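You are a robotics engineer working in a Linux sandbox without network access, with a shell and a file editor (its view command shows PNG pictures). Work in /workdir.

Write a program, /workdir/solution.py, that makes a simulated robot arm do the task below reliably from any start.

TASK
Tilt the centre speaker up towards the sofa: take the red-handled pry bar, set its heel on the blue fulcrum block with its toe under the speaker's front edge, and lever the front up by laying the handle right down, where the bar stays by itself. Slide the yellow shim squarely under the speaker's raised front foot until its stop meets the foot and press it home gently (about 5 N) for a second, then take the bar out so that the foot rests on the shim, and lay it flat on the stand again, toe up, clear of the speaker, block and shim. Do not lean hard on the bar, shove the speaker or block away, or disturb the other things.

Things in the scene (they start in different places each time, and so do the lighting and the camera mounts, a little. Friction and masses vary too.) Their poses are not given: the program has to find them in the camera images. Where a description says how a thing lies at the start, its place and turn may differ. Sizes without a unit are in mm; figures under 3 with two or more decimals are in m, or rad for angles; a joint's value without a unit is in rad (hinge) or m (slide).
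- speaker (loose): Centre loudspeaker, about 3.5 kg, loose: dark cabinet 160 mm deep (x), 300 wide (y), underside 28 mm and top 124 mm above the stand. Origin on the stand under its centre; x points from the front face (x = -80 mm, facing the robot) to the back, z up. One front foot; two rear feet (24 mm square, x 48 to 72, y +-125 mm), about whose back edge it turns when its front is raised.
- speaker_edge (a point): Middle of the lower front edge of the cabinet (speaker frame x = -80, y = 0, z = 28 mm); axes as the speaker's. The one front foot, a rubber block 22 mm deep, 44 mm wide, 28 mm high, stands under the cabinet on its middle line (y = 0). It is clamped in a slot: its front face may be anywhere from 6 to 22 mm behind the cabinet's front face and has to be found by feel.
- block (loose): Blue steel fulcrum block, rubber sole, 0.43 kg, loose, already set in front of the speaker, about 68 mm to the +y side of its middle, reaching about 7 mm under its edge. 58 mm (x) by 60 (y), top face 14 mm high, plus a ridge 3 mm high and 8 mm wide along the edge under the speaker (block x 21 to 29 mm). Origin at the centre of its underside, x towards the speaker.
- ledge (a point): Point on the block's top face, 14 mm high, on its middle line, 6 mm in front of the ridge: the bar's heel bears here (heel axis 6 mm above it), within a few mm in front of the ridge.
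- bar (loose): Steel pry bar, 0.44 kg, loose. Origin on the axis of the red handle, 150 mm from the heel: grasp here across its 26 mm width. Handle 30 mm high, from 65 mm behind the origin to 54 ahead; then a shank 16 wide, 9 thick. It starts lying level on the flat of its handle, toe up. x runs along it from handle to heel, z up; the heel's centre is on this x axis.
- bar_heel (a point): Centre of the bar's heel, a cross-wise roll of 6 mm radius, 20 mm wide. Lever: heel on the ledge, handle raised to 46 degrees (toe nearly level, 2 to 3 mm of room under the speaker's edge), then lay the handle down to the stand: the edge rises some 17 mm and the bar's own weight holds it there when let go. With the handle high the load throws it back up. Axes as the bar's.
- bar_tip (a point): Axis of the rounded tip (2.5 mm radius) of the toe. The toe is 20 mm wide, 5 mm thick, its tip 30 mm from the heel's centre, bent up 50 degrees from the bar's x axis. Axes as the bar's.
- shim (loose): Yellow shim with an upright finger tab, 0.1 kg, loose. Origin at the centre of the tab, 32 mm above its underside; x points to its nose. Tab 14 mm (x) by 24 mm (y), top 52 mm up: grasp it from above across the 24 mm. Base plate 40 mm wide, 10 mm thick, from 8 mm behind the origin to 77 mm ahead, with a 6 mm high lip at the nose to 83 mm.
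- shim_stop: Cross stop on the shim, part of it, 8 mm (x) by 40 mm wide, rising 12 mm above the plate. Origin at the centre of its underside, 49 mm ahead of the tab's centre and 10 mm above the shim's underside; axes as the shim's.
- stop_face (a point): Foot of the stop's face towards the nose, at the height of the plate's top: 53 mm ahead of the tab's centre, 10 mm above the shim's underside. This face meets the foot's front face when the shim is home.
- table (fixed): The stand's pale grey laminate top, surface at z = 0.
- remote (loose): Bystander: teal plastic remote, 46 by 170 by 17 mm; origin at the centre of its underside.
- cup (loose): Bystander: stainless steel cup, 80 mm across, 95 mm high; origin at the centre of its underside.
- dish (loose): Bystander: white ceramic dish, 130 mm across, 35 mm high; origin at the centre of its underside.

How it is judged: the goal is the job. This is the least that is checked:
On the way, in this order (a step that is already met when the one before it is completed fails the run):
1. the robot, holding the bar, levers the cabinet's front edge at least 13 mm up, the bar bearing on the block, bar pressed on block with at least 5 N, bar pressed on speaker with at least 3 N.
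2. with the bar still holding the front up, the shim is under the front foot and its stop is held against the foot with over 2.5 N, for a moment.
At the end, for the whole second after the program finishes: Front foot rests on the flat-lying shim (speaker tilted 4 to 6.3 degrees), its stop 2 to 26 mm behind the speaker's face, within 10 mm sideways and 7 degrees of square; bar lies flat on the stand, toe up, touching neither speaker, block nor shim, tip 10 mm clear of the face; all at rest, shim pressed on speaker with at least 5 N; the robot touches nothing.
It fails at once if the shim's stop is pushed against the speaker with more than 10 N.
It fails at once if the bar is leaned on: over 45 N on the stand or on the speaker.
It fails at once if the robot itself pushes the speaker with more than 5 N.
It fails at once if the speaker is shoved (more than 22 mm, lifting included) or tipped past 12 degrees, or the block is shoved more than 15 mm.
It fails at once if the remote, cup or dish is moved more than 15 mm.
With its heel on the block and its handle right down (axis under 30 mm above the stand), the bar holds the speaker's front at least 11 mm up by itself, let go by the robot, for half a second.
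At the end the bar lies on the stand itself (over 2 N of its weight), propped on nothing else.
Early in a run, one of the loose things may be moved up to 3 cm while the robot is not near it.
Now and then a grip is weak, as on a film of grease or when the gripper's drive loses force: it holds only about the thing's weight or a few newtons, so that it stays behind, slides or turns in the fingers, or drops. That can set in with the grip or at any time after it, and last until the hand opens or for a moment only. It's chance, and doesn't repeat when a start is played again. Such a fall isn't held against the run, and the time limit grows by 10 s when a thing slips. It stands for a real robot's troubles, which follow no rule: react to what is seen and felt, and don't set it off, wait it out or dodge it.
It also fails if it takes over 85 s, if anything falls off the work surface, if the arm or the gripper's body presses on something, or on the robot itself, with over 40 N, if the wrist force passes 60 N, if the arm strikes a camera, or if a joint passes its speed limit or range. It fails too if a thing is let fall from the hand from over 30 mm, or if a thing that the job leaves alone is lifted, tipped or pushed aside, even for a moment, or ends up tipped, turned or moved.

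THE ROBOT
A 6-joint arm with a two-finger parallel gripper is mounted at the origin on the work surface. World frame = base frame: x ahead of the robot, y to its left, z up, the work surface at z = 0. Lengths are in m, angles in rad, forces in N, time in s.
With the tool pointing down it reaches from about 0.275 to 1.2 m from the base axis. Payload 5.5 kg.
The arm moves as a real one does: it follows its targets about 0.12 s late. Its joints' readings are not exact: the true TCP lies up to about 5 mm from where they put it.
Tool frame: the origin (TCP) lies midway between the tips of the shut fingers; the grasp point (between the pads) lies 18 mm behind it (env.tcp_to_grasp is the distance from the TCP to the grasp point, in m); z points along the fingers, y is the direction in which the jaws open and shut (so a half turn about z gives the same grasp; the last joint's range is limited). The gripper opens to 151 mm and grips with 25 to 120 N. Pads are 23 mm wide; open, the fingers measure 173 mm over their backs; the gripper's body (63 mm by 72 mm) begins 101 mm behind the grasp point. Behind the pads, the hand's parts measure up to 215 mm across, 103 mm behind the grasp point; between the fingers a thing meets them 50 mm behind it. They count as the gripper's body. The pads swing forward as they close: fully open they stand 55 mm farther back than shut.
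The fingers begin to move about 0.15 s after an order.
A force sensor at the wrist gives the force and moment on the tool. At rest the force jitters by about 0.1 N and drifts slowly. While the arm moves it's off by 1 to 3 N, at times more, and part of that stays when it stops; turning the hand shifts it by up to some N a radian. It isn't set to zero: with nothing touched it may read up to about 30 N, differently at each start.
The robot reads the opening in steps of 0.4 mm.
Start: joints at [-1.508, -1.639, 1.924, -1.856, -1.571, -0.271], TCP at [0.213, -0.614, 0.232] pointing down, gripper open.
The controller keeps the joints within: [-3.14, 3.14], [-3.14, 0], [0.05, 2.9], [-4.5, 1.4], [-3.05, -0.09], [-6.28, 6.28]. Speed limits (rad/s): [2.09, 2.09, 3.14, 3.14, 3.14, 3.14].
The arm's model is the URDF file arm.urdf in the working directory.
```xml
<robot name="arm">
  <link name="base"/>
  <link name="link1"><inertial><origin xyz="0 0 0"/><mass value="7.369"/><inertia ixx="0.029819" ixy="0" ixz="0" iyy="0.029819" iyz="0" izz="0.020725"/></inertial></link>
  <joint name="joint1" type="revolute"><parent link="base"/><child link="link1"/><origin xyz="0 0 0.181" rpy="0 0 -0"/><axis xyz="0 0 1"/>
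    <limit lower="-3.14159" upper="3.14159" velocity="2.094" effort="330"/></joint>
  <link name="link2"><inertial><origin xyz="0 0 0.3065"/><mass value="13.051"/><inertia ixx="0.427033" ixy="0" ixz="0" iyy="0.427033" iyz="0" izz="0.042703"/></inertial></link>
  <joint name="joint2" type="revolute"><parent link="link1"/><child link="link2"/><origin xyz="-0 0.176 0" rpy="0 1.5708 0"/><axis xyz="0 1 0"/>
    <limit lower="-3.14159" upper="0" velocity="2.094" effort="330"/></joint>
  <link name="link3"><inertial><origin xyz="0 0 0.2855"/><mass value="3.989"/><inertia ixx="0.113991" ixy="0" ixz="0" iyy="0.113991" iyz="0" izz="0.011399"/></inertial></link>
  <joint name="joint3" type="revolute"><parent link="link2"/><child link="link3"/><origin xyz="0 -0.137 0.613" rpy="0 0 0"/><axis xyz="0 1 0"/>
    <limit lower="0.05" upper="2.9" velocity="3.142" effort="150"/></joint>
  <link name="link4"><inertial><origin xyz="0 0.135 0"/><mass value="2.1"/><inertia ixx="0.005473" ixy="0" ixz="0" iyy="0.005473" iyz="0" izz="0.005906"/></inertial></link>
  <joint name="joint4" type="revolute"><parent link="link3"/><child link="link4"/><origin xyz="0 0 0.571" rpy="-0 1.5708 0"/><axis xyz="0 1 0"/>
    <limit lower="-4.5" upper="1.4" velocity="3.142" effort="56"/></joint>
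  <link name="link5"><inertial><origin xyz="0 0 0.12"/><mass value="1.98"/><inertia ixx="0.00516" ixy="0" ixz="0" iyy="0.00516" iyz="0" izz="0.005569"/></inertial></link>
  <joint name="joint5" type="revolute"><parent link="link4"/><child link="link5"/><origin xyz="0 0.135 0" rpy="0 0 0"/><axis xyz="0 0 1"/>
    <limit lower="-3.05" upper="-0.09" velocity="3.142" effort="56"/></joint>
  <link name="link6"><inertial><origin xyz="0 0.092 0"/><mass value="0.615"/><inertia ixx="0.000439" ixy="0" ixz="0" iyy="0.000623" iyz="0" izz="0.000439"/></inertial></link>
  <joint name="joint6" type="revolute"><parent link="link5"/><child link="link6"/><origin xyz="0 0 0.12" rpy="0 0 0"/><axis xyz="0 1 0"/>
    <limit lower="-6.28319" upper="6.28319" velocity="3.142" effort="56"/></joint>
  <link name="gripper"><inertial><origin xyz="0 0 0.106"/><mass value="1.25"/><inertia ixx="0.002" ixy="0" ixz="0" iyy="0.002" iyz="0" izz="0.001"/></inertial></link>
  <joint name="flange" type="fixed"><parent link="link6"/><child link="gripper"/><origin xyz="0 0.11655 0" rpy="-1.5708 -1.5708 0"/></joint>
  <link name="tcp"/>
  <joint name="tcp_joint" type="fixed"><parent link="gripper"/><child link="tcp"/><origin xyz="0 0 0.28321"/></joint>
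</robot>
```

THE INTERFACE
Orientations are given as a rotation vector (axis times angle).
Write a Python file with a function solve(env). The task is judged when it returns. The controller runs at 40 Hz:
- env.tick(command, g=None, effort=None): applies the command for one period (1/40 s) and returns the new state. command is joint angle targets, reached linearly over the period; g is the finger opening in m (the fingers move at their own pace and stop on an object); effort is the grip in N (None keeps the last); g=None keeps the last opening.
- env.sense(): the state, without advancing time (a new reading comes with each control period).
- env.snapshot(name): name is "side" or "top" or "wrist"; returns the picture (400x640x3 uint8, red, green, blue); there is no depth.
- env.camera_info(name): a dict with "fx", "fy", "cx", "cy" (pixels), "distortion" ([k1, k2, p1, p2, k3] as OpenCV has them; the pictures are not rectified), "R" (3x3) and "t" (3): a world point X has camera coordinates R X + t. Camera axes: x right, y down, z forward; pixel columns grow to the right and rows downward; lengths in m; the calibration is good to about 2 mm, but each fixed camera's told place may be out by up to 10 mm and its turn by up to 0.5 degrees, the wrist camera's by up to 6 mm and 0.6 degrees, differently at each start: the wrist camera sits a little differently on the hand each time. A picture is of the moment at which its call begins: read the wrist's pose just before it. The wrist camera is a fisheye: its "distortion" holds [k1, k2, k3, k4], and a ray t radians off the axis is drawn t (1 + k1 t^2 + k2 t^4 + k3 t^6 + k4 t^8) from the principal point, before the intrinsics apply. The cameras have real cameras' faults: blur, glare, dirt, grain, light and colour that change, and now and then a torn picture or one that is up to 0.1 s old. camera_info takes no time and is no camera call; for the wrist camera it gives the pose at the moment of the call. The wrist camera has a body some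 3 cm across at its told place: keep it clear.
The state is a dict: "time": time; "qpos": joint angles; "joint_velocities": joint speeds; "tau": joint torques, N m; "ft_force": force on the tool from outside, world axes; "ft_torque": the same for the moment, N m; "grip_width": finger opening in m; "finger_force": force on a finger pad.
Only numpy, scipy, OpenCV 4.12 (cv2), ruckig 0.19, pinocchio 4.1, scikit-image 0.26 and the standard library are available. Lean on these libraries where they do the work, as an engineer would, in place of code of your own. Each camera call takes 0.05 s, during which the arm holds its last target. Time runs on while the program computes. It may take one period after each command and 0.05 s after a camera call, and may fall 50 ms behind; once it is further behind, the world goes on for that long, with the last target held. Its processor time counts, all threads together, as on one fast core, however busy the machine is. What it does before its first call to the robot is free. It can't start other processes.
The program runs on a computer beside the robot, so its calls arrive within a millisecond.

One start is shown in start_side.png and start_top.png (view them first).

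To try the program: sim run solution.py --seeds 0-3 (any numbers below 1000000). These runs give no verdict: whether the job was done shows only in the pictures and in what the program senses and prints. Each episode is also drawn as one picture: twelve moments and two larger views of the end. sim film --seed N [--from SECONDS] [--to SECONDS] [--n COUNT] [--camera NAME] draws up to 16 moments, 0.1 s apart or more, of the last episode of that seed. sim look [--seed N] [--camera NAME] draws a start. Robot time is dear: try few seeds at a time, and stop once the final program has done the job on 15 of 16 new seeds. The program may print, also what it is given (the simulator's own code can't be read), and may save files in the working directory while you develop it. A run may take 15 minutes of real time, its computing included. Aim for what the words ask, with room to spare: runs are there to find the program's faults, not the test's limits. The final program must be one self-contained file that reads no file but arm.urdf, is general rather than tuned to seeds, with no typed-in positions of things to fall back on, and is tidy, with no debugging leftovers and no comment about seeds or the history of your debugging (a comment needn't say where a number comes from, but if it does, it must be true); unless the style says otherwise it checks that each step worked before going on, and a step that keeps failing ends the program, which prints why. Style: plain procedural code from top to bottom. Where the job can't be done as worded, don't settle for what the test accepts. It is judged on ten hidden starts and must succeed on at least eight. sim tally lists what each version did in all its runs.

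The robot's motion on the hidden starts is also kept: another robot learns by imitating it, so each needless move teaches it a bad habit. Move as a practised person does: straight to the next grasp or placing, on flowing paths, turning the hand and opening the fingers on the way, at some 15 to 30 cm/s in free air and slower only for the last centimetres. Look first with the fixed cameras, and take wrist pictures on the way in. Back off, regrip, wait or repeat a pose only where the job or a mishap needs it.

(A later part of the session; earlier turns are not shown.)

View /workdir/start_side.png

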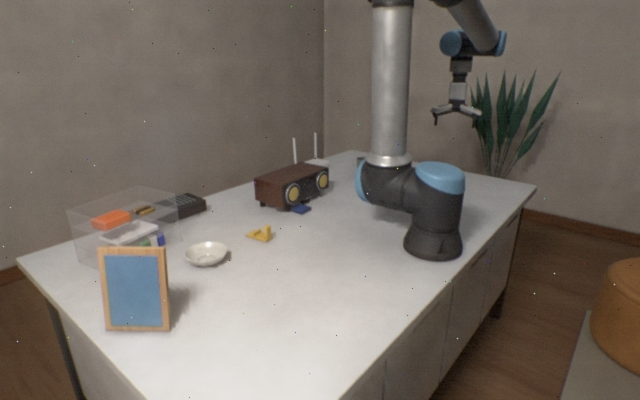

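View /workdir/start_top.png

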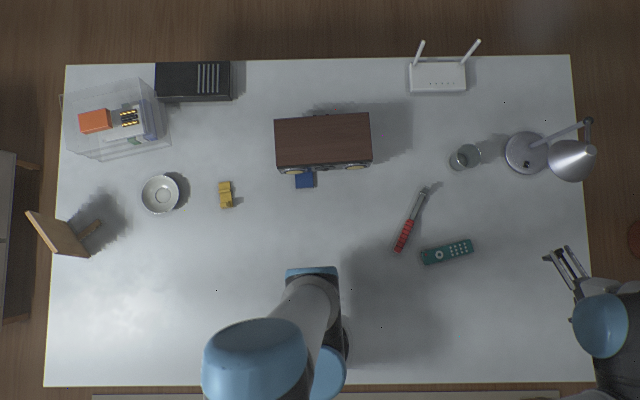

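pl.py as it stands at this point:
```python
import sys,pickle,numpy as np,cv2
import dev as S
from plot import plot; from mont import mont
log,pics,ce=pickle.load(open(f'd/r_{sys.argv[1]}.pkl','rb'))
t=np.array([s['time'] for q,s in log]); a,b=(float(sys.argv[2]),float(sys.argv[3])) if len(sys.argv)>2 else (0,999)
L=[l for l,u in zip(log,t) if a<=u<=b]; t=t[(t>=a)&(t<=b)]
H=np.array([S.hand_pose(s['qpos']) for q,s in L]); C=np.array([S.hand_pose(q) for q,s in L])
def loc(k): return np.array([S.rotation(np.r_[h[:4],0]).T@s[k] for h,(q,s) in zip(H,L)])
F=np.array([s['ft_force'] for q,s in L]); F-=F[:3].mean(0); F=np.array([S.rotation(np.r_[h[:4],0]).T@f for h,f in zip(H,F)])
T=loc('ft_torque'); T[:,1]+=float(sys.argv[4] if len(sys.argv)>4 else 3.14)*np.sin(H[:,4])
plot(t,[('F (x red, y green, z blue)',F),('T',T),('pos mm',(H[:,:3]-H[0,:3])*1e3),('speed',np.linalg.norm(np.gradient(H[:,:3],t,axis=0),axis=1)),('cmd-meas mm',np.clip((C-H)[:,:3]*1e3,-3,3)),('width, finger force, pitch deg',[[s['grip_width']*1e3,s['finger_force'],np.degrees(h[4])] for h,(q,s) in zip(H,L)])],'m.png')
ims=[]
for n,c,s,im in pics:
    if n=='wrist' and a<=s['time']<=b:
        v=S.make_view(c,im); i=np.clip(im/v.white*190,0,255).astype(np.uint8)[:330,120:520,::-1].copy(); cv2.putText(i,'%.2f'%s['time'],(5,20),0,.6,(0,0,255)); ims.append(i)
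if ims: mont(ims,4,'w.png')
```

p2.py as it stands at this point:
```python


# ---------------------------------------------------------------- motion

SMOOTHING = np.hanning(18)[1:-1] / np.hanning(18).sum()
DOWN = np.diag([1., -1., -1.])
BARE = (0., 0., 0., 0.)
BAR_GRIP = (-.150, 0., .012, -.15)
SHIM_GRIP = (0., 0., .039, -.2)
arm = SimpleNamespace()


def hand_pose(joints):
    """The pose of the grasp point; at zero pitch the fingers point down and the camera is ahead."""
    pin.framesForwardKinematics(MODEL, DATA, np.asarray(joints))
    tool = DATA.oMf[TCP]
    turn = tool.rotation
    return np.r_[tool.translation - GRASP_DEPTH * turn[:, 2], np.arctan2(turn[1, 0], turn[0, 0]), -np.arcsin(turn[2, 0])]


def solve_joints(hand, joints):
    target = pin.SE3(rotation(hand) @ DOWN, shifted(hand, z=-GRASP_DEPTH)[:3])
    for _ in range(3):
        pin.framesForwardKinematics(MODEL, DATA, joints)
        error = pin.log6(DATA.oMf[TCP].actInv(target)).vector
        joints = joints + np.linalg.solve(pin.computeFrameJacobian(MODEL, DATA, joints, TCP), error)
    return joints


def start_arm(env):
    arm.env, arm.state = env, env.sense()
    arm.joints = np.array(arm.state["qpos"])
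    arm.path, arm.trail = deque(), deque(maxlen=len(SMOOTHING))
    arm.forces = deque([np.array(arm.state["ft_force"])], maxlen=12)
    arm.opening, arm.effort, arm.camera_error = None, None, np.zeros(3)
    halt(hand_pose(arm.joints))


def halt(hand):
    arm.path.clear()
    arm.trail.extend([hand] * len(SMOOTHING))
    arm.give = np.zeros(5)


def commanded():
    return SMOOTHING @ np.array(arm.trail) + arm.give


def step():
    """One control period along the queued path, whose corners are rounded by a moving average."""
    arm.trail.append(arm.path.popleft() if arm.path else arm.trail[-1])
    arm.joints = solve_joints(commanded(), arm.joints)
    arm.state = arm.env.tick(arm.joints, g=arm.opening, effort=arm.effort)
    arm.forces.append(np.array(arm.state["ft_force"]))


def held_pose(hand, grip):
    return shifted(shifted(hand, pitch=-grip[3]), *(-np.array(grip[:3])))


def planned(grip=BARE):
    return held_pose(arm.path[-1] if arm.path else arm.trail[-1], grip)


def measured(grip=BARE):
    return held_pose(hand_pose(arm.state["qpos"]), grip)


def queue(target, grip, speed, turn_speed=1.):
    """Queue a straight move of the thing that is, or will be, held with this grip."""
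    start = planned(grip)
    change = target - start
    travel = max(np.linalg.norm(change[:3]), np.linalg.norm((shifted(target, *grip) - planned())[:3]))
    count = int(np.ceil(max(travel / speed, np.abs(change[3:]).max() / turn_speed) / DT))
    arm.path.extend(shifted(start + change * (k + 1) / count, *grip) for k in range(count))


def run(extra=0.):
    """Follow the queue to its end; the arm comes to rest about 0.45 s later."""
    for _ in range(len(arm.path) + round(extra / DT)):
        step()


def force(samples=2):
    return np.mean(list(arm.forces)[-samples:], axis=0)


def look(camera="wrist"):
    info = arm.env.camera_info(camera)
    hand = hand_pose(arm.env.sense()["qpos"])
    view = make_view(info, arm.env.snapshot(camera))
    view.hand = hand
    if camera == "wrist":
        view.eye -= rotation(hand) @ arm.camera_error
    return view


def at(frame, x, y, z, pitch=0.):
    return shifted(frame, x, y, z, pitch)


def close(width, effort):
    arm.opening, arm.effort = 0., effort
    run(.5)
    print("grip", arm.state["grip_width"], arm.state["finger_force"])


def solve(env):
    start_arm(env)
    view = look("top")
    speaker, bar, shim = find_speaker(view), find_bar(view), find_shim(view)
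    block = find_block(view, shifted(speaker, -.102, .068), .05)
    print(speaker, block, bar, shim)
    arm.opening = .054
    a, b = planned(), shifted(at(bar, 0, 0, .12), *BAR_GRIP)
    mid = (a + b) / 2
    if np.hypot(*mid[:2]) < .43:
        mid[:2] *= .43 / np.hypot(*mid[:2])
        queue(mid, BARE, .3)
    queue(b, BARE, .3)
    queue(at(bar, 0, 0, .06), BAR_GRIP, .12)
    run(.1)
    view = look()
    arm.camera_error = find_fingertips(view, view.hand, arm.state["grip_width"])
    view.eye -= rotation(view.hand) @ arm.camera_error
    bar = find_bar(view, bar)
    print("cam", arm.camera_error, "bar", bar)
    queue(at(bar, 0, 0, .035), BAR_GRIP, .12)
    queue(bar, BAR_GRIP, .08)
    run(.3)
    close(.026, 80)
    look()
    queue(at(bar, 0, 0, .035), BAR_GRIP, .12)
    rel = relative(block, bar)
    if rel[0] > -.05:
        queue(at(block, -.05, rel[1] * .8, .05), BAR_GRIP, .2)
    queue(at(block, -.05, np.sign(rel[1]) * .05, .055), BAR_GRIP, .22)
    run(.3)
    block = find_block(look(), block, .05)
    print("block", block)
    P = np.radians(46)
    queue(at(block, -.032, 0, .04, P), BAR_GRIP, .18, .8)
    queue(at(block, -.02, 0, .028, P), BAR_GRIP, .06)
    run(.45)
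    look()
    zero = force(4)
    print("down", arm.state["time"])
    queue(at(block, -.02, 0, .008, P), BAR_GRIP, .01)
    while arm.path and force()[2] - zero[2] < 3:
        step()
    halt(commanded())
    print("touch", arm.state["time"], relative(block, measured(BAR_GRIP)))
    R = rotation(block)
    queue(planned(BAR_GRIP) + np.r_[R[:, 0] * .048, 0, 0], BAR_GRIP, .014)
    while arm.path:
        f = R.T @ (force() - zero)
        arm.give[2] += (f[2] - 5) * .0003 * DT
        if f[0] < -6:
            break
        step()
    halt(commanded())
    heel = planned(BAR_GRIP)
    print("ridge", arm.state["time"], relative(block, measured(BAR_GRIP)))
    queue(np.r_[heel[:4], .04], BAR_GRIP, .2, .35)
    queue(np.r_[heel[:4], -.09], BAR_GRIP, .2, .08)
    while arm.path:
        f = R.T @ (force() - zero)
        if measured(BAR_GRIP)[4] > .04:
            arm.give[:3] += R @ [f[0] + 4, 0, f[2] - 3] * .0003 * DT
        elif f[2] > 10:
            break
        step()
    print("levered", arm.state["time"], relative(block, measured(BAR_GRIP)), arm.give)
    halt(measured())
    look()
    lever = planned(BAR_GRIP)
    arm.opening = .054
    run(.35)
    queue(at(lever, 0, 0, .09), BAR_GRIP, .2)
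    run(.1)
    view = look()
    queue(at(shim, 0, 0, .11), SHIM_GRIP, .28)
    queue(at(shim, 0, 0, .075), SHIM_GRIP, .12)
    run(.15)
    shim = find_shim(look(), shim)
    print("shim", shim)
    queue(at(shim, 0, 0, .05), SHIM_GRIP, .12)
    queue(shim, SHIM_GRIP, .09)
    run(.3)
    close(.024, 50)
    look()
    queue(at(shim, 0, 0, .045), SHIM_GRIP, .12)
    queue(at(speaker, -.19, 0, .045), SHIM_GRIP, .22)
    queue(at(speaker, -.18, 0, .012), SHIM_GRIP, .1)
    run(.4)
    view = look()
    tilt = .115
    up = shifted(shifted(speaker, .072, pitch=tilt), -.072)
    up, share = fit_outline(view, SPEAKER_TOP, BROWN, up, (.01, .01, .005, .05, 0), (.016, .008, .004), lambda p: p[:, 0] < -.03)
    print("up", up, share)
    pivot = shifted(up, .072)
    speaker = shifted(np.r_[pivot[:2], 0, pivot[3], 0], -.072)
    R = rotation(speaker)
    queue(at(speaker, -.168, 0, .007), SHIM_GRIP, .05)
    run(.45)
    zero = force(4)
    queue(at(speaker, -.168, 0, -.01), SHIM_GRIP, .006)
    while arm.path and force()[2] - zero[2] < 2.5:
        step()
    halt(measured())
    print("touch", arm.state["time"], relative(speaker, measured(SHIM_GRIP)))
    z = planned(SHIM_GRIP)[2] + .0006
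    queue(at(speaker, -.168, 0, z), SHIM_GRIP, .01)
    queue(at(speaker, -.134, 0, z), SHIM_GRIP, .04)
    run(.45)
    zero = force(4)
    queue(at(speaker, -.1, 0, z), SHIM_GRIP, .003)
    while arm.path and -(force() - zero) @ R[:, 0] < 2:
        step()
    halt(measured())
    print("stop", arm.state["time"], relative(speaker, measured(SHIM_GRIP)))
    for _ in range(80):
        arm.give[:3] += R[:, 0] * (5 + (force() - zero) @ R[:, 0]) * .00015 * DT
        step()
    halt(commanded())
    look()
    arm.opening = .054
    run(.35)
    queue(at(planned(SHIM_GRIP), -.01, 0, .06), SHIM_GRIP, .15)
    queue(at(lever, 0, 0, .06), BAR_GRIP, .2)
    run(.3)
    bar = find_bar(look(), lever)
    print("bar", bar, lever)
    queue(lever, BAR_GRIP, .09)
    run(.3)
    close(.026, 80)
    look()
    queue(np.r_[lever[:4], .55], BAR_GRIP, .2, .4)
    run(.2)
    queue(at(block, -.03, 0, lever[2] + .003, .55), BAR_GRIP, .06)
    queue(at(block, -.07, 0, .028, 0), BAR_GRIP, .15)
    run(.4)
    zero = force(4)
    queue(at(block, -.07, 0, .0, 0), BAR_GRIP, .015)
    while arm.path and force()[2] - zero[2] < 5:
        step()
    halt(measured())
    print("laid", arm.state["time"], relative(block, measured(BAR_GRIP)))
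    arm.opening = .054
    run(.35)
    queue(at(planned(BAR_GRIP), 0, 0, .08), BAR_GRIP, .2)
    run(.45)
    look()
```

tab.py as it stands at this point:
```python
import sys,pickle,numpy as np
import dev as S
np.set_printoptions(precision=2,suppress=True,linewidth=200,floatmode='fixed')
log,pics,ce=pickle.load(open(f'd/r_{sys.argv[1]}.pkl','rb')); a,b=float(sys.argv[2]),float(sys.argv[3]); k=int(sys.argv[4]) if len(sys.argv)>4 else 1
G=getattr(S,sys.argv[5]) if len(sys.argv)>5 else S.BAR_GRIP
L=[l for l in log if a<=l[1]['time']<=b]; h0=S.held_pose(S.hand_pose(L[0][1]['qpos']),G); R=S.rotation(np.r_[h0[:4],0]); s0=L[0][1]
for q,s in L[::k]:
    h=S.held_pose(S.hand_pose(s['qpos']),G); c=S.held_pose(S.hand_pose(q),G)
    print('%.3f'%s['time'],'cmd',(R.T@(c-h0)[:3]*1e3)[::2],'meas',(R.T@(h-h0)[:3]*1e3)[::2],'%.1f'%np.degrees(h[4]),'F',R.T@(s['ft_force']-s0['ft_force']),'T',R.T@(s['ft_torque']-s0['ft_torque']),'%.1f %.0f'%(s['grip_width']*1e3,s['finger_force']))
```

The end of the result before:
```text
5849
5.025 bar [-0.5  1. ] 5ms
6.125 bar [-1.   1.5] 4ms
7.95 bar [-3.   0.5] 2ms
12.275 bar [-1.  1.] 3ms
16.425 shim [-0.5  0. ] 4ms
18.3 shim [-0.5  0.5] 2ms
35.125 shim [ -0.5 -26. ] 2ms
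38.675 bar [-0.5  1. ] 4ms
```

```bash
cd /workdir; cat > p2.py <<'E'


# ---------------------------------------------------------------- motion

SMOOTHING = np.hanning(18)[1:-1] / np.hanning(18).sum()
LAG = .33           # from a queued point until the arm is there
OPEN = .054
BUMP = 30           # N: more than any step needs
COMPLIANCE = .0003  # m/s of yielding per N
SENSOR_HEIGHT = .382  # of the point the moments are taken about, above the grasp point
DOWN = np.diag([1., -1., -1.])
arm = SimpleNamespace()


def hand_pose(joints):
    """The pose of the grasp point; at zero pitch the fingers point down and the camera is ahead."""
    pin.framesForwardKinematics(MODEL, DATA, np.asarray(joints))
    tool = DATA.oMf[TCP]
    turn = tool.rotation
    return np.r_[tool.translation - GRASP_DEPTH * turn[:, 2],
                 np.arctan2(turn[1, 0], turn[0, 0]), -np.arcsin(turn[2, 0])]


def solve_joints(hand, joints):
    target = pin.SE3(rotation(hand) @ DOWN, shifted(hand, z=-GRASP_DEPTH)[:3])
    for _ in range(2):
        pin.framesForwardKinematics(MODEL, DATA, joints)
        error = pin.log6(DATA.oMf[TCP].actInv(target)).vector
        joints = joints + np.linalg.solve(pin.computeFrameJacobian(MODEL, DATA, joints, TCP), error)
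    return joints


def start_arm(env):
    arm.env, arm.state = env, env.sense()
    arm.joints = np.array(arm.state["qpos"])
    arm.path, arm.trail = deque(), deque(maxlen=len(SMOOTHING))
    arm.loads = deque([np.r_[arm.state["ft_force"], arm.state["ft_torque"]]], maxlen=8)
    arm.empty = load()[:3]
    arm.opening = arm.effort = arm.holding = arm.ends = arm.camera_error = None
    halt()


def halt(hand=None):
    """Drop the queue and stay where the hand is."""
    arm.path.clear()
    arm.trail.extend([measured() if hand is None else hand] * len(SMOOTHING))
    arm.give = np.zeros(5)


def commanded():
    return SMOOTHING @ np.array(arm.trail) + arm.give


def step():
    """One control period along the queued path, whose corners a moving average rounds off."""
    arm.trail.append(arm.path.popleft() if arm.path else arm.trail[-1])
    arm.joints = solve_joints(commanded(), arm.joints)
    arm.state = arm.env.tick(arm.joints, g=arm.opening, effort=arm.effort)
    arm.loads.append(np.r_[arm.state["ft_force"], arm.state["ft_torque"]])
    if arm.holding and arm.state["grip_width"] < .012:
        name, arm.holding = arm.holding.name, None
        raise Mishap(f"the {name} slipped out of the fingers")
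    if np.linalg.norm(load(2)[:3] - arm.empty) > BUMP > np.linalg.norm(load(3)[:3] - arm.empty):
        raise Mishap("the hand bumped into something")


def load(samples=1):
    """Force and moment at the wrist, averaged over the latest readings."""
    return np.mean(list(arm.loads)[-samples:], axis=0)


def held_pose(hand, grip):
    return shifted(shifted(hand, pitch=-grip[3]), *(-np.array(grip[:3])))


def planned(grip=BARE):
    return held_pose(arm.path[-1] if arm.path else arm.trail[-1], grip)


def measured(grip=BARE):
    return held_pose(hand_pose(arm.state["qpos"]), grip)


def queue(target, grip, speed, turn_speed=1.):
    """Queue a straight move of the thing that is, or will be, held with this grip."""
    start = planned(grip)
    change = target - start
    travel = max(np.linalg.norm(change[:3]), np.linalg.norm((shifted(target, *grip) - planned())[:3]))
    count = int(np.ceil(max(travel / speed, np.abs(change[3:]).max() / turn_speed) / DT))
    arm.path.extend(shifted(start + change * (k + 1) / count, *grip) for k in range(count))


def run(extra=0.):
    """Follow the queue to its end, and for some extra time."""
    for _ in range(len(arm.path) + round(extra / DT)):
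        step()


def feel(target, grip, speed, touched):
    """Go on from the queued moves slowly towards the target until touched(change of load) holds.

    Returns the load without contact, or None if nothing was met.
    """
    ahead = len(arm.path)
    queue(target, grip, speed)
    for _ in range(ahead + round(.4 / DT)):
        step()
    zero = load(2)
    for _ in range(len(arm.path) + round(LAG / DT)):
        step()
        if touched(load() - zero):
            halt()
            return zero
    return None


def push(change, frame):
    """How hard something pushes the hand back along the frame's x axis at the level of the stand.

    Taken from the moment, which is far less noisy than the force.
    """
    return change[3:] @ rotation(frame)[:, 1] / shifted(measured(), z=SENSOR_HEIGHT)[2]


def look(camera="wrist"):
    info = arm.env.camera_info(camera)
    hand = hand_pose(arm.env.sense()["qpos"])
    view = make_view(info, arm.env.snapshot(camera))
    view.hand = hand
    if camera == "wrist" and arm.camera_error is not None:
        view.eye -= rotation(hand) @ arm.camera_error
    return view


def see(find, camera="wrist", tries=3):
    """What find makes of a picture, taking another if that is nothing."""
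    for attempt in range(tries):
        for _ in range(3 if attempt else 0):
            step()
        found = find(look(camera))
        if found is not None:
            return found
    return None


# ---------------------------------------------------------------- handling

scene = SimpleNamespace()


def raised(pose, height):
    return pose + [0, 0, height, 0, 0]


def calibrate(view):
    """Correct the wrist camera's told place, once, from where it sees the fingertips."""
    if arm.camera_error is None:
        arm.camera_error = find_fingertips(view, view.hand, arm.state["grip_width"])
        if arm.camera_error is None:
            return False
        view.eye -= rotation(view.hand) @ arm.camera_error
    return True


def pick(thing, pose, find):
    """Reach for the thing, correct its pose from a picture on the way down, and grip it."""
    arm.opening = OPEN
    above = shifted(shifted(pose, z=thing.clearance + .075), *thing.grip)
    middle = (planned() + above) / 2
    if np.linalg.norm((above - planned())[:2]) > .4 and np.hypot(*middle[:2]) < .43:
        middle[:2] *= .43 / np.hypot(*middle[:2])  # swing round the robot's base
        queue(middle, BARE, .3)
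    if np.linalg.norm((above - planned())[:2]) > .12:
        queue(above, BARE, .3)
    queue(shifted(pose, z=thing.clearance + .03), thing.grip, .15)
    run(.1)
    pose = see(lambda view: find(view, pose) if calibrate(view) else None)
    if pose is None:
        raise Mishap(f"the {thing.name} is not where it was seen")
    queue(shifted(pose, z=thing.clearance), thing.grip, .12)
    queue(pose, thing.grip, .1)
    run(.25)
    arm.effort = thing.effort
    for opening in np.r_[[thing.width + .003] * 6, np.linspace(thing.width + .003, thing.width - .006, 6)]:
        arm.opening = opening
        step()
        if arm.state["grip_width"] > thing.width + .008:
            arm.empty = load(3)[:3]
    arm.opening = 0.
    run(.2)
    if not thing.width - .008 < arm.state["grip_width"] < thing.width + .002:
        raise Mishap(f"the fingers did not close on the {thing.name} as they should")
    arm.holding = thing
    view = look()
    arm.ends = find_ends(view, held_pose(view.hand, thing.grip), thing)
    if np.abs(arm.ends - thing.ends).max() > .004:
        arm.ends = np.array(thing.ends)
    return pose


def check_grip(view):
    """Raise a mishap if this picture and another show the held thing shifted in the fingers."""
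    def in_place(view):
        shift = find_ends(view, held_pose(view.hand, arm.holding.grip), arm.holding) - arm.ends
        log("ends", shift * 1000)
        return True if np.abs(shift).max() < .0045 else None

    if not in_place(view) and not see(in_place, tries=1):
        raise Mishap(f"the {arm.holding.name} has shifted in the fingers")


def release():
    arm.holding, arm.opening = None, OPEN
    for _ in range(40):
        step()
        if arm.state["grip_width"] > .036:
            return
    raise Failed("the fingers do not open")


def carry(thing, height, target):
    """Lift the thing, make sure that it came along, and queue a move round the speaker's corner."""
    start = planned(thing.grip)
    queue(np.r_[start[:2], height, start[3:]], thing.grip, .12)
    here, there = relative(scene.speaker, start), relative(scene.speaker, target)
    lift = len(arm.path)
    if here[0] > there[0] and abs(here[1]) > .22:
        corner = shifted(scene.speaker, there[0], np.copysign(.22, here[1]), height)
        queue(np.r_[corner[:3], (start[3:] + target[3:]) / 2], thing.grip, .25)
    queue(target, thing.grip, .25)
    for _ in range(lift + 6):
        step()
    check_grip(look())


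def set_down(thing, pose):
    """Lower the thing until it lies on the stand at the pose, and let go."""
    queue(raised(pose, .005), thing.grip, .08)
    if feel(raised(pose, -.006), thing.grip, .012, lambda change: change[2] > 6) is None:
        log("no contact")
    release()


def find_again(thing, find):
    """After a mishap: let go, rise and look for the thing."""
    release()
    queue(shifted(planned(), z=.04), BARE, .15)
    queue(np.r_[planned()[:2], max(.14, planned()[2]), planned()[3], thing.grip[3]], BARE, .2)
    run(LAG)
    pose = see(find)
    if pose is None:
        pose = see(find, "top")
    if pose is None:
        raise Failed(f"the {thing.name} cannot be found, or does not lie the right way up")
    return pose


def attempt(job, recover):
    """Do a job, recovering from mishaps, and give up if they keep coming."""
    for tries in range(5):
        try:
            if tries:
                halt()
                recover()
            return job()
        except Mishap as mishap:
            print(f"{arm.state['time']:.1f} s: {mishap}")
            reason = mishap
    raise Failed(f"{job.__name__} keeps failing: {reason}")


# ---------------------------------------------------------------- the bar

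HEEL_HEIGHT, LEDGE, LANDING, CLEAR = .020, .0155, -.019, -.075  # in the block's frame
INSERT_PITCH, WITHDRAW_PITCH = np.radians(46), np.radians(30)


def on_block(x, z, pitch):
    return shifted(scene.block, x, 0, z, pitch)


def over_block(heel):
    x, y = relative(scene.block, heel)[:2]
    return x > CLEAR + .012 and abs(y) < .045


def locate_bar(view, near=None):
    pose = None
    if scene.ledge is not None and (near is None or over_block(near)):
        pose = find_bar_on_ledge(view, scene.ledge)
    if pose is None:
        pose = find_bar(view, near, .06)
        if pose is not None and over_block(pose) and relative(scene.block, pose)[0] > -.03:
            pose += [0, 0, HEEL_HEIGHT - .015, 0, -.023]
    return pose


def swing(pitch, turn_speed, wanted):
    """Turn the bar about its heel, yielding so that the force on the hand stays near the wanted one."""
    queue(np.r_[planned(BAR.grip)[:4], pitch], BAR.grip, .2, turn_speed)
    axes = rotation(scene.block)
    while arm.path:
        excess = axes.T @ (load(2)[:3] - arm.empty) - wanted
        arm.give[:3] = np.clip(arm.give[:3] + axes @ excess * COMPLIANCE * DT, -.007, .007)
        step()


def draw_back(pitch):
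    """With the heel on the block: take the load off the toe and queue its move out from under the speaker."""
    heel = planned(BAR.grip)
    if relative(scene.block, heel)[0] > -.01 and heel[4] < pitch - .05:
        swing(pitch, .5, (-1, 0, -1.5))
    heel = planned(BAR.grip)
    queue(raised(heel, .0015), BAR.grip, .02)
    back = on_block(LANDING - .01, heel[2] + .003, heel[4])
    if relative(scene.block, heel)[0] > LANDING - .01:
        queue(back, BAR.grip, .08)


def seat_heel():
    """Set the heel on the block and slide it up to the ridge, the toe going under the speaker."""
    queue(on_block(LANDING - .012, HEEL_HEIGHT + .022, INSERT_PITCH), BAR.grip, .2, .8)
    queue(on_block(LANDING, HEEL_HEIGHT + .009, INSERT_PITCH), BAR.grip, .06)
    run()
    check_grip(look())
    if feel(on_block(LANDING, HEEL_HEIGHT - .008, INSERT_PITCH), BAR.grip, .012, lambda change: change[2] > 2.5) is None:
        raise Mishap("the heel did not meet the block")
    height = planned(BAR.grip)[2] + .0009
    log("touch", relative(scene.block, planned(BAR.grip)))
    queue(on_block(LANDING, height, INSERT_PITCH), BAR.grip, .012)
    queue(on_block(LANDING + .003, height, INSERT_PITCH), BAR.grip, .02)
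    feel(on_block(LEDGE + .012, height, INSERT_PITCH), BAR.grip, .018, lambda change: push(change, scene.block) > 2)
    heel = planned(BAR.grip)
    log("ridge", relative(scene.block, heel))
    if abs(relative(scene.block, heel)[0] - LEDGE) > .0105:
        raise Mishap("the heel did not come to the ridge")
    scene.ledge = np.r_[heel[:2], HEEL_HEIGHT, heel[3], 0]


def lever_up():
    """Take the bar, lever the speaker up and leave the handle lying on the stand."""
    bar = pick(BAR, scene.bar, locate_bar)
    log("bar", bar, "cam", arm.camera_error)
    if over_block(bar):
        draw_back(INSERT_PITCH)
        if bar[2] < HEEL_HEIGHT - .002 or planned(BAR.grip)[4] < .5:
            queue(raised(planned(BAR.grip), .025), BAR.grip, .1)
    else:
        side = np.clip(relative(scene.block, bar)[1], -.055, .055)
        carry(BAR, .05, shifted(scene.block, -.055, side if abs(side) > .04 else .055, .055))
        run(.25)
        view = look()
        check_grip(view)
        block = find_block(view, scene.block, .05)
        if block is None:
            block = see(lambda view: find_block(view, scene.block, .05))
        if block is None:
            raise Mishap("the block cannot be made out")
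        log("block", block, relative(scene.block, block))
        scene.speaker[:2] += (block - scene.block)[:2]
        scene.block = block
    seat_heel()
    swing(.08, .42, (-3, 0, 1.5))
    heel = planned(BAR.grip)
    down = np.arcsin((.015 - heel[2] - arm.give[2]) / .215)
    queue(np.r_[heel[:4], down + .018], BAR.grip, .2, .3)
    if feel(np.r_[heel[:4], down - .05], BAR.grip, .009, lambda change: change[2] > 4) is None:
        raise Mishap("the handle did not come down on the stand")
    heel = planned(BAR.grip)
    log("down", relative(scene.block, heel), down)
    scene.ledge = np.r_[heel[:2], HEEL_HEIGHT, heel[3], 0]
    release()
    queue(shifted(heel, z=.085), BAR.grip, .2)
    run(.1)
    scene.bar = see(lambda view: find_bar_on_ledge(view, scene.ledge))
    log("rests", scene.bar is not None and relative(scene.block, scene.bar))
    if scene.bar is None or scene.bar[4] > .05:
        raise Mishap("the bar did not stay down on the ledge")


def put_bar_away():
    """Raise the handle so that the foot settles on the shim, draw the bar out and lay it down."""
    bar = pick(BAR, scene.bar, locate_bar)
    log("bar", relative(scene.block, bar))
    draw_back(WITHDRAW_PITCH)
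    run()
    view = look()
    seen = find_raised_speaker(view, scene.speaker, .087)
    log("resting", seen and (relative(scene.speaker, seen[0]), seen[1]))
    check_grip(view)
    queue(on_block(CLEAR + .005, .03, .05), BAR.grip, .18, .8)
    set_down(BAR, on_block(CLEAR, .015, 0))
    queue(raised(planned(), .08), BARE, .2)
    run(LAG)
    bar = see(lambda view: find_bar(view, on_block(CLEAR, .015, 0)))
    log("laid", bar is not None and relative(scene.block, bar))
    if bar is None or over_block(bar):
        raise Mishap("the bar does not lie clear of the block")


def recover_bar():
    if arm.holding:
        heel = planned(BAR.grip)
        if over_block(heel):
            draw_back(INSERT_PITCH)
            heel = on_block(CLEAR, 0, 0)
        arm.effort = 25  # so that the bar can turn level as it meets the stand
        queue(np.r_[heel[:2], .03, heel[3], 0], BAR.grip, .15, .8)
        set_down(BAR, np.r_[heel[:2], .015, heel[3], 0])
    scene.bar = find_again(BAR, locate_bar)


# ---------------------------------------------------------------- the shim

LIFTED_TILT = .112
STAGING, SETTING, NEAREST_HOME, FARTHEST_HOME = -.19, -.172, -.131, -.104  # of the tab in the speaker's frame
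PRESS = 5


def before_foot(x, z):
    return shifted(scene.speaker, x, 0, z)


def under_speaker(shim):
    x, y = relative(scene.speaker, shim)[:2]
    return x > SETTING + .008 and abs(y) < .03


def locate_shim(view, near=None):
    guess = scene.shim if near is None else near
    pose = find_shim_tail(view, guess) if under_speaker(guess) else None
    return find_shim(view, near) if pose is None else pose


def bring_shim():
    """Carry the shim to the speaker's middle and set it on the stand; returns its height there."""
    carry(SHIM, .045, before_foot(STAGING, .045))
    queue(before_foot(STAGING + .005, .018), SHIM.grip, .1)
    run(.25)
    view = look()
    check_grip(view)
    seen = find_raised_speaker(view, scene.speaker, LIFTED_TILT)
    seen = seen or see(lambda view: find_raised_speaker(view, scene.speaker, LIFTED_TILT))
    if seen is None:
        raise Mishap("the speaker cannot be made out")
    log("speaker", relative(scene.speaker, seen[0]), seen[1])
    scene.speaker = seen[0]
    queue(before_foot(SETTING, .004), SHIM.grip, .06)
    if feel(before_foot(SETTING, -.007), SHIM.grip, .007, lambda change: change[2] > 2) is None:
        raise Mishap("the shim did not meet the stand")
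    log("touch", relative(scene.speaker, planned(SHIM.grip)))
    return planned(SHIM.grip)[2]


def press_home(zero):
    """Hold the shim's stop against the foot for a good second."""
    forward, held = rotation(scene.speaker)[:, 0], 0.
    for _ in range(round(3 / DT)):
        force = (zero - load(2))[:3] @ forward
        arm.give[:3] += forward * (PRESS - force) * COMPLIANCE / 2 * DT
        held += DT * (force > PRESS - 1)
        if held >= 1.1:
            return
        if np.linalg.norm(arm.give) > .002:
            break
        step()
    raise Mishap("the shim gives way instead of pressing on the foot")


def place_shim():
    """Take the shim, slide it under the raised foot and press it home."""
    shim = pick(SHIM, scene.shim, locate_shim)
    log("shim", shim)
    height = .0006 + (0 if under_speaker(shim) else bring_shim())
    start = min(relative(scene.speaker, planned(SHIM.grip))[0] - .003 * under_speaker(shim), FARTHEST_HOME)
    queue(before_foot(start, height), SHIM.grip, .012)
    if start < NEAREST_HOME:
        queue(before_foot(NEAREST_HOME, height), SHIM.grip, .04)
        zero = load(8)
        for tick in range(len(arm.path)):
            step()
            if tick > 12 and (zero - load(2))[:3] @ rotation(scene.speaker)[:, 0] > 6:
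                raise Mishap("the shim does not go under the foot")
    zero = feel(before_foot(FARTHEST_HOME, height), SHIM.grip, .004, lambda change: push(change, scene.speaker) > .7)
    if zero is None:
        raise Mishap("the shim's stop did not meet the foot")
    log("stop", relative(scene.speaker, planned(SHIM.grip)))
    press_home(zero)
    log("pressed", arm.give)
    halt(commanded())
    scene.shim = planned(SHIM.grip)
    release()
    queue(shifted(planned(), z=.055), BARE, .15)


def recover_shim():
    shim = planned(SHIM.grip)
    if arm.holding and not under_speaker(shim):
        if abs(relative(scene.speaker, shim)[1]) < .13:  # not on top of the bar
            shim = before_foot(STAGING, shim[2])
            queue(shim, SHIM.grip, .15)
        arm.effort = 25
        set_down(SHIM, np.r_[shim[:2], 0, shim[3], 0])
    scene.shim = np.r_[shim[:2], 0, shim[3], 0]
    scene.shim = find_again(SHIM, locate_shim)


# ---------------------------------------------------------------- the job

def survey(view):
    """Find all four things in a picture from above."""
    scene.speaker, scene.bar, scene.shim = find_speaker(view), find_bar(view), find_shim(view)
    scene.block = None if scene.speaker is None else find_block(view, shifted(scene.speaker, -.102, .068), .06)
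    scene.ledge = None
    scene.missing = [name for name in ("speaker", "block", "bar", "shim") if getattr(scene, name) is None]
    return None if scene.missing else True


def log(*a):
    print("  %.2f" % arm.state["time"], *a)


def solve(env):
    start_arm(env)
    try:
        if not see(survey, "top", tries=5):
            raise Failed("the top camera does not show the " + " or the ".join(scene.missing))
        attempt(lever_up, recover_bar)
        attempt(place_shim, recover_shim)
        attempt(put_bar_away, recover_bar)
        print("Done: the speaker rests on the shim and the bar lies on the stand.")
    except Failed as failure:
        print(f"Stopped: {failure}.")
E
sed -i 's/S.BAR_GRIP/S.BAR.grip/; s/getattr(S,sys.argv\[5\])/getattr(S,sys.argv[5]).grip/' tab.py
cat p1.py p2.py rec.py > dev.py; sim run dev.py --seeds 2
```

```text
seed 2: ran (26.1 s)
  peaks (forces smoothed over 0.04 s; joint_speed as a share of its limit): {'wrist_N': 38.25, 'joint_speed': 0.42}
  printed:
      4.70 bar [ 0.5479  0.1112  0.015  -0.427   0.    ] cam [-0.0047 -0.0024  0.    ]
      5.20 ends [0. 0.]
      5.72 ends [0. 0.]
      5.72 block [ 0.5796 -0.0191  0.     -0.1921  0.    ] [-0.0032 -0.0069  0.      0.012   0.    ]
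      7.10 ends [-2.5 -0.5]
      7.88 touch [-0.0192  0.      0.0238  0.0001  0.8032]
      9.72 ridge [0.0071 0.     0.0245 0.     0.8032]
      12.38 down [ 0.005  -0.      0.0228 -0.0002 -0.0369] -0.043464482878678656
    12.4 s: the hand bumped into something
    15.5 s: the hand bumped into something
    18.6 s: the hand bumped into something
    21.7 s: the hand bumped into something
    24.8 s: the hand bumped into something
    Stopped: lever_up keeps failing: the hand bumped into something.
    d/r_5849.pkl
seed 2 drawn, picture: /workdir/pics/film_6_2.png
1 run
```

```bash
cd /workdir; python3 pl.py 5849 3.5 17 3.29; python3 tab.py 5849 9.3 10.1 2;python3 tab.py 5849 12.0 12.7
```

View /workdir/m.png

View /workdir/w.png

```text
9.300 cmd [2.17 0.23] meas [0.00 0.00] 46.0 F [0.00 0.00 0.00] T [0.00 0.00 0.00] 22.8 66
9.350 cmd [3.07 0.23] meas [0.83 0.00] 46.0 F [0.07 0.53 0.64] T [-0.02  0.01 -0.00] 22.8 66
9.400 cmd [3.97 0.23] meas [1.79 0.02] 46.0 F [-0.43  0.43  0.44] T [-0.02 -0.01 -0.01] 22.8 66
9.450 cmd [4.86 0.23] meas [2.70 0.02] 46.0 F [-0.17  0.18  0.32] T [-0.00  0.01 -0.00] 22.8 66
9.500 cmd [5.76 0.23] meas [3.63 0.06] 46.0 F [-0.36 -0.35 -0.17] T [-0.01  0.01 -0.01] 22.8 66
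9.550 cmd [6.66 0.23] meas [4.49 0.02] 46.0 F [-0.12  0.06 -0.18] T [ 0.00  0.00 -0.00] 22.8 66
9.600 cmd [7.55 0.23] meas [5.40 0.01] 46.0 F [-0.06 -0.40 -0.14] T [-0.00 -0.00 -0.01] 22.8 66
9.650 cmd [8.45 0.23] meas [6.31 0.02] 46.0 F [ 0.29 -0.22  0.46] T [-0.02 -0.00 -0.01] 22.8 66
9.700 cmd [9.35 0.23] meas [7.18 0.02] 46.0 F [ 0.23 -0.16  0.34] T [-0.01  0.02 -0.01] 22.8 66
9.750 cmd [ 7.60 -0.03] meas [7.84 0.03] 46.0 F [-4.01 -0.09  4.03] T [-0.04  2.17 -0.00] 22.8 66
9.800 cmd [ 7.60 -0.08] meas [ 8.15 -0.04] 46.0 F [-2.08  0.18  2.79] T [ 0.05  1.28 -0.04] 22.8 66
9.850 cmd [ 7.62 -0.14] meas [ 7.86 -0.17] 46.0 F [-1.01  0.30  1.06] T [-0.03  0.45 -0.00] 22.8 66
9.900 cmd [ 7.66 -0.22] meas [ 7.67 -0.27] 46.0 F [-0.42 -0.11  0.91] T [-0.03  0.29 -0.01] 22.8 66
9.950 cmd [ 7.71 -0.32] meas [ 7.64 -0.38] 45.8 F [-0.54 -0.11  1.67] T [ 0.02  0.58 -0.02] 22.8 66
10.000 cmd [ 7.76 -0.40] meas [ 7.53 -0.53] 45.4 F [-2.06  0.40  3.98] T [ 0.04  1.18 -0.03] 22.8 66
10.050 cmd [ 7.79 -0.45] meas [ 7.54 -0.58] 44.8 F [-2.10  0.53  5.29] T [ 0.05  1.76 -0.04] 22.8 66
10.100 cmd [ 7.80 -0.46] meas [ 7.51 -0.65] 43.9 F [-1.80 -0.34  4.23] T [ 0.01  1.91 -0.02] 22.8 66
12.000 cmd [1.46 1.57] meas [0.00 0.00] 0.8 F [0.00 0.00 0.00] T [0.00 0.00 0.00] 22.8 66
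12.025 cmd [1.46 1.58] meas [-0.04 -0.04] 0.4 F [-0.05  0.41 -1.24] T [-0.02  0.01 -0.01] 22.8 66
12.050 cmd [1.45 1.58] meas [-0.03 -0.03] 0.1 F [ 0.13  0.38 -0.91] T [-0.04 -0.03 -0.02] 22.8 66
12.075 cmd [1.45 1.58] meas [-0.06 -0.08] -0.2 F [ 0.39  0.89 -1.32] T [-0.05 -0.06 -0.03] 22.8 66
12.100 cmd [1.45 1.58] meas [-0.12 -0.12] -0.5 F [ 0.02  0.74 -1.65] T [-0.06 -0.07 -0.05] 22.8 66
12.125 cmd [1.45 1.58] meas [-0.14 -0.12] -0.8 F [ 0.71  0.48 -2.28] T [-0.06 -0.08 -0.06] 22.8 66
12.150 cmd [1.45 1.58] meas [-0.16 -0.14] -1.0 F [ 0.56  1.02 -1.68] T [-0.07 -0.07 -0.04] 22.8 66
12.175 cmd [1.45 1.58] meas [-0.16 -0.14] -1.2 F [ 0.52  0.69 -1.92] T [-0.07 -0.03 -0.04] 22.8 66
12.200 cmd [1.45 1.58] meas [-0.07 -0.04] -1.3 F [ 0.90 -0.10 -1.11] T [-0.06 -0.04 -0.04] 22.8 66
12.225 cmd [1.45 1.58] meas [-0.11 -0.06] -1.5 F [ 1.52 -0.10 -1.34] T [-0.07 -0.09 -0.07] 22.8 66
12.250 cmd [1.45 1.58] meas [-0.10 -0.07] -1.6 F [ 0.93  0.23 -1.61] T [-0.07 -0.01 -0.05] 22.8 66
12.275 cmd [1.45 1.58] meas [-0.12 -0.08] -1.7 F [ 0.60 -0.20 -1.16] T [-0.07  0.08 -0.05] 22.8 66
12.300 cmd [1.45 1.58] meas [-0.10 -0.07] -1.8 F [ 0.25  0.26 -1.04] T [-0.07  0.15 -0.06] 22.8 66
12.325 cmd [1.45 1.58] meas [-0.12 -0.08] -1.9 F [ 0.04  0.36 -1.15] T [-0.07  0.23 -0.05] 22.8 66
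12.350 cmd [1.45 1.58] meas [-0.13 -0.08] -2.0 F [-0.07  0.35 -0.95] T [-0.07  0.27 -0.05] 22.8 66
12.375 cmd [1.45 1.58] meas [-0.06 -0.00] -2.1 F [-10.97   1.66  17.56] T [0.33 3.06 0.04] 22.8 69
12.400 cmd [-0.06 -0.00] meas [0.06 0.17] -2.2 F [-15.64   2.21  25.45] T [0.52 4.33 0.08] 22.8 70
12.425 cmd [0.06 0.17] meas [0.19 0.38] -2.3 F [-16.27   2.02  29.16] T [0.52 4.21 0.09] 22.8 71
12.450 cmd [0.06 0.17] meas [0.08 0.33] -2.3 F [-10.99   1.79  24.16] T [0.51 2.72 0.07] 22.8 70
12.475 cmd [0.06 0.17] meas [-0.06  0.20] -2.3 F [-6.13  1.26 18.09] T [0.39 1.30 0.06] 22.8 69
12.500 cmd [0.06 0.17] meas [-0.08  0.19] -2.2 F [-3.29  1.19 14.81] T [0.41 0.49 0.07] 22.8 69
12.525 cmd [0.06 0.17] meas [-0.06  0.19] -2.2 F [-1.57  1.34 13.20] T [ 0.42 -0.01  0.08] 22.8 69
12.550 cmd [0.06 0.17] meas [-0.12  0.10] -2.2 F [11.16  0.58 -3.14] T [ 0.18 -3.97  0.04] 25.5 13
12.575 cmd [0.06 0.17] meas [-0.02  0.14] -2.2 F [ 9.89  1.15 -0.11] T [ 0.25 -3.81  0.14] 29.1 0
12.600 cmd [0.06 0.17] meas [0.06 0.19] -2.2 F [ 9.46  0.78 -0.05] T [ 0.26 -3.77  0.14] 33.4 0
12.625 cmd [0.06 0.17] meas [0.08 0.21] -2.2 F [9.49 0.84 0.10] T [ 0.25 -3.77  0.14] 37.3 0
12.650 cmd [0.06 0.19] meas [0.10 0.23] -2.2 F [9.43 0.89 0.08] T [ 0.24 -3.78  0.14] 41.3 0
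12.675 cmd [0.05 0.26] meas [0.10 0.23] -2.2 F [9.37 0.94 0.11] T [ 0.25 -3.75  0.14] 45.2 0
12.700 cmd [0.01 0.44] meas [0.12 0.24] -2.2 F [9.52 0.76 0.17] T [ 0.25 -3.77  0.13] 49.1 0
```

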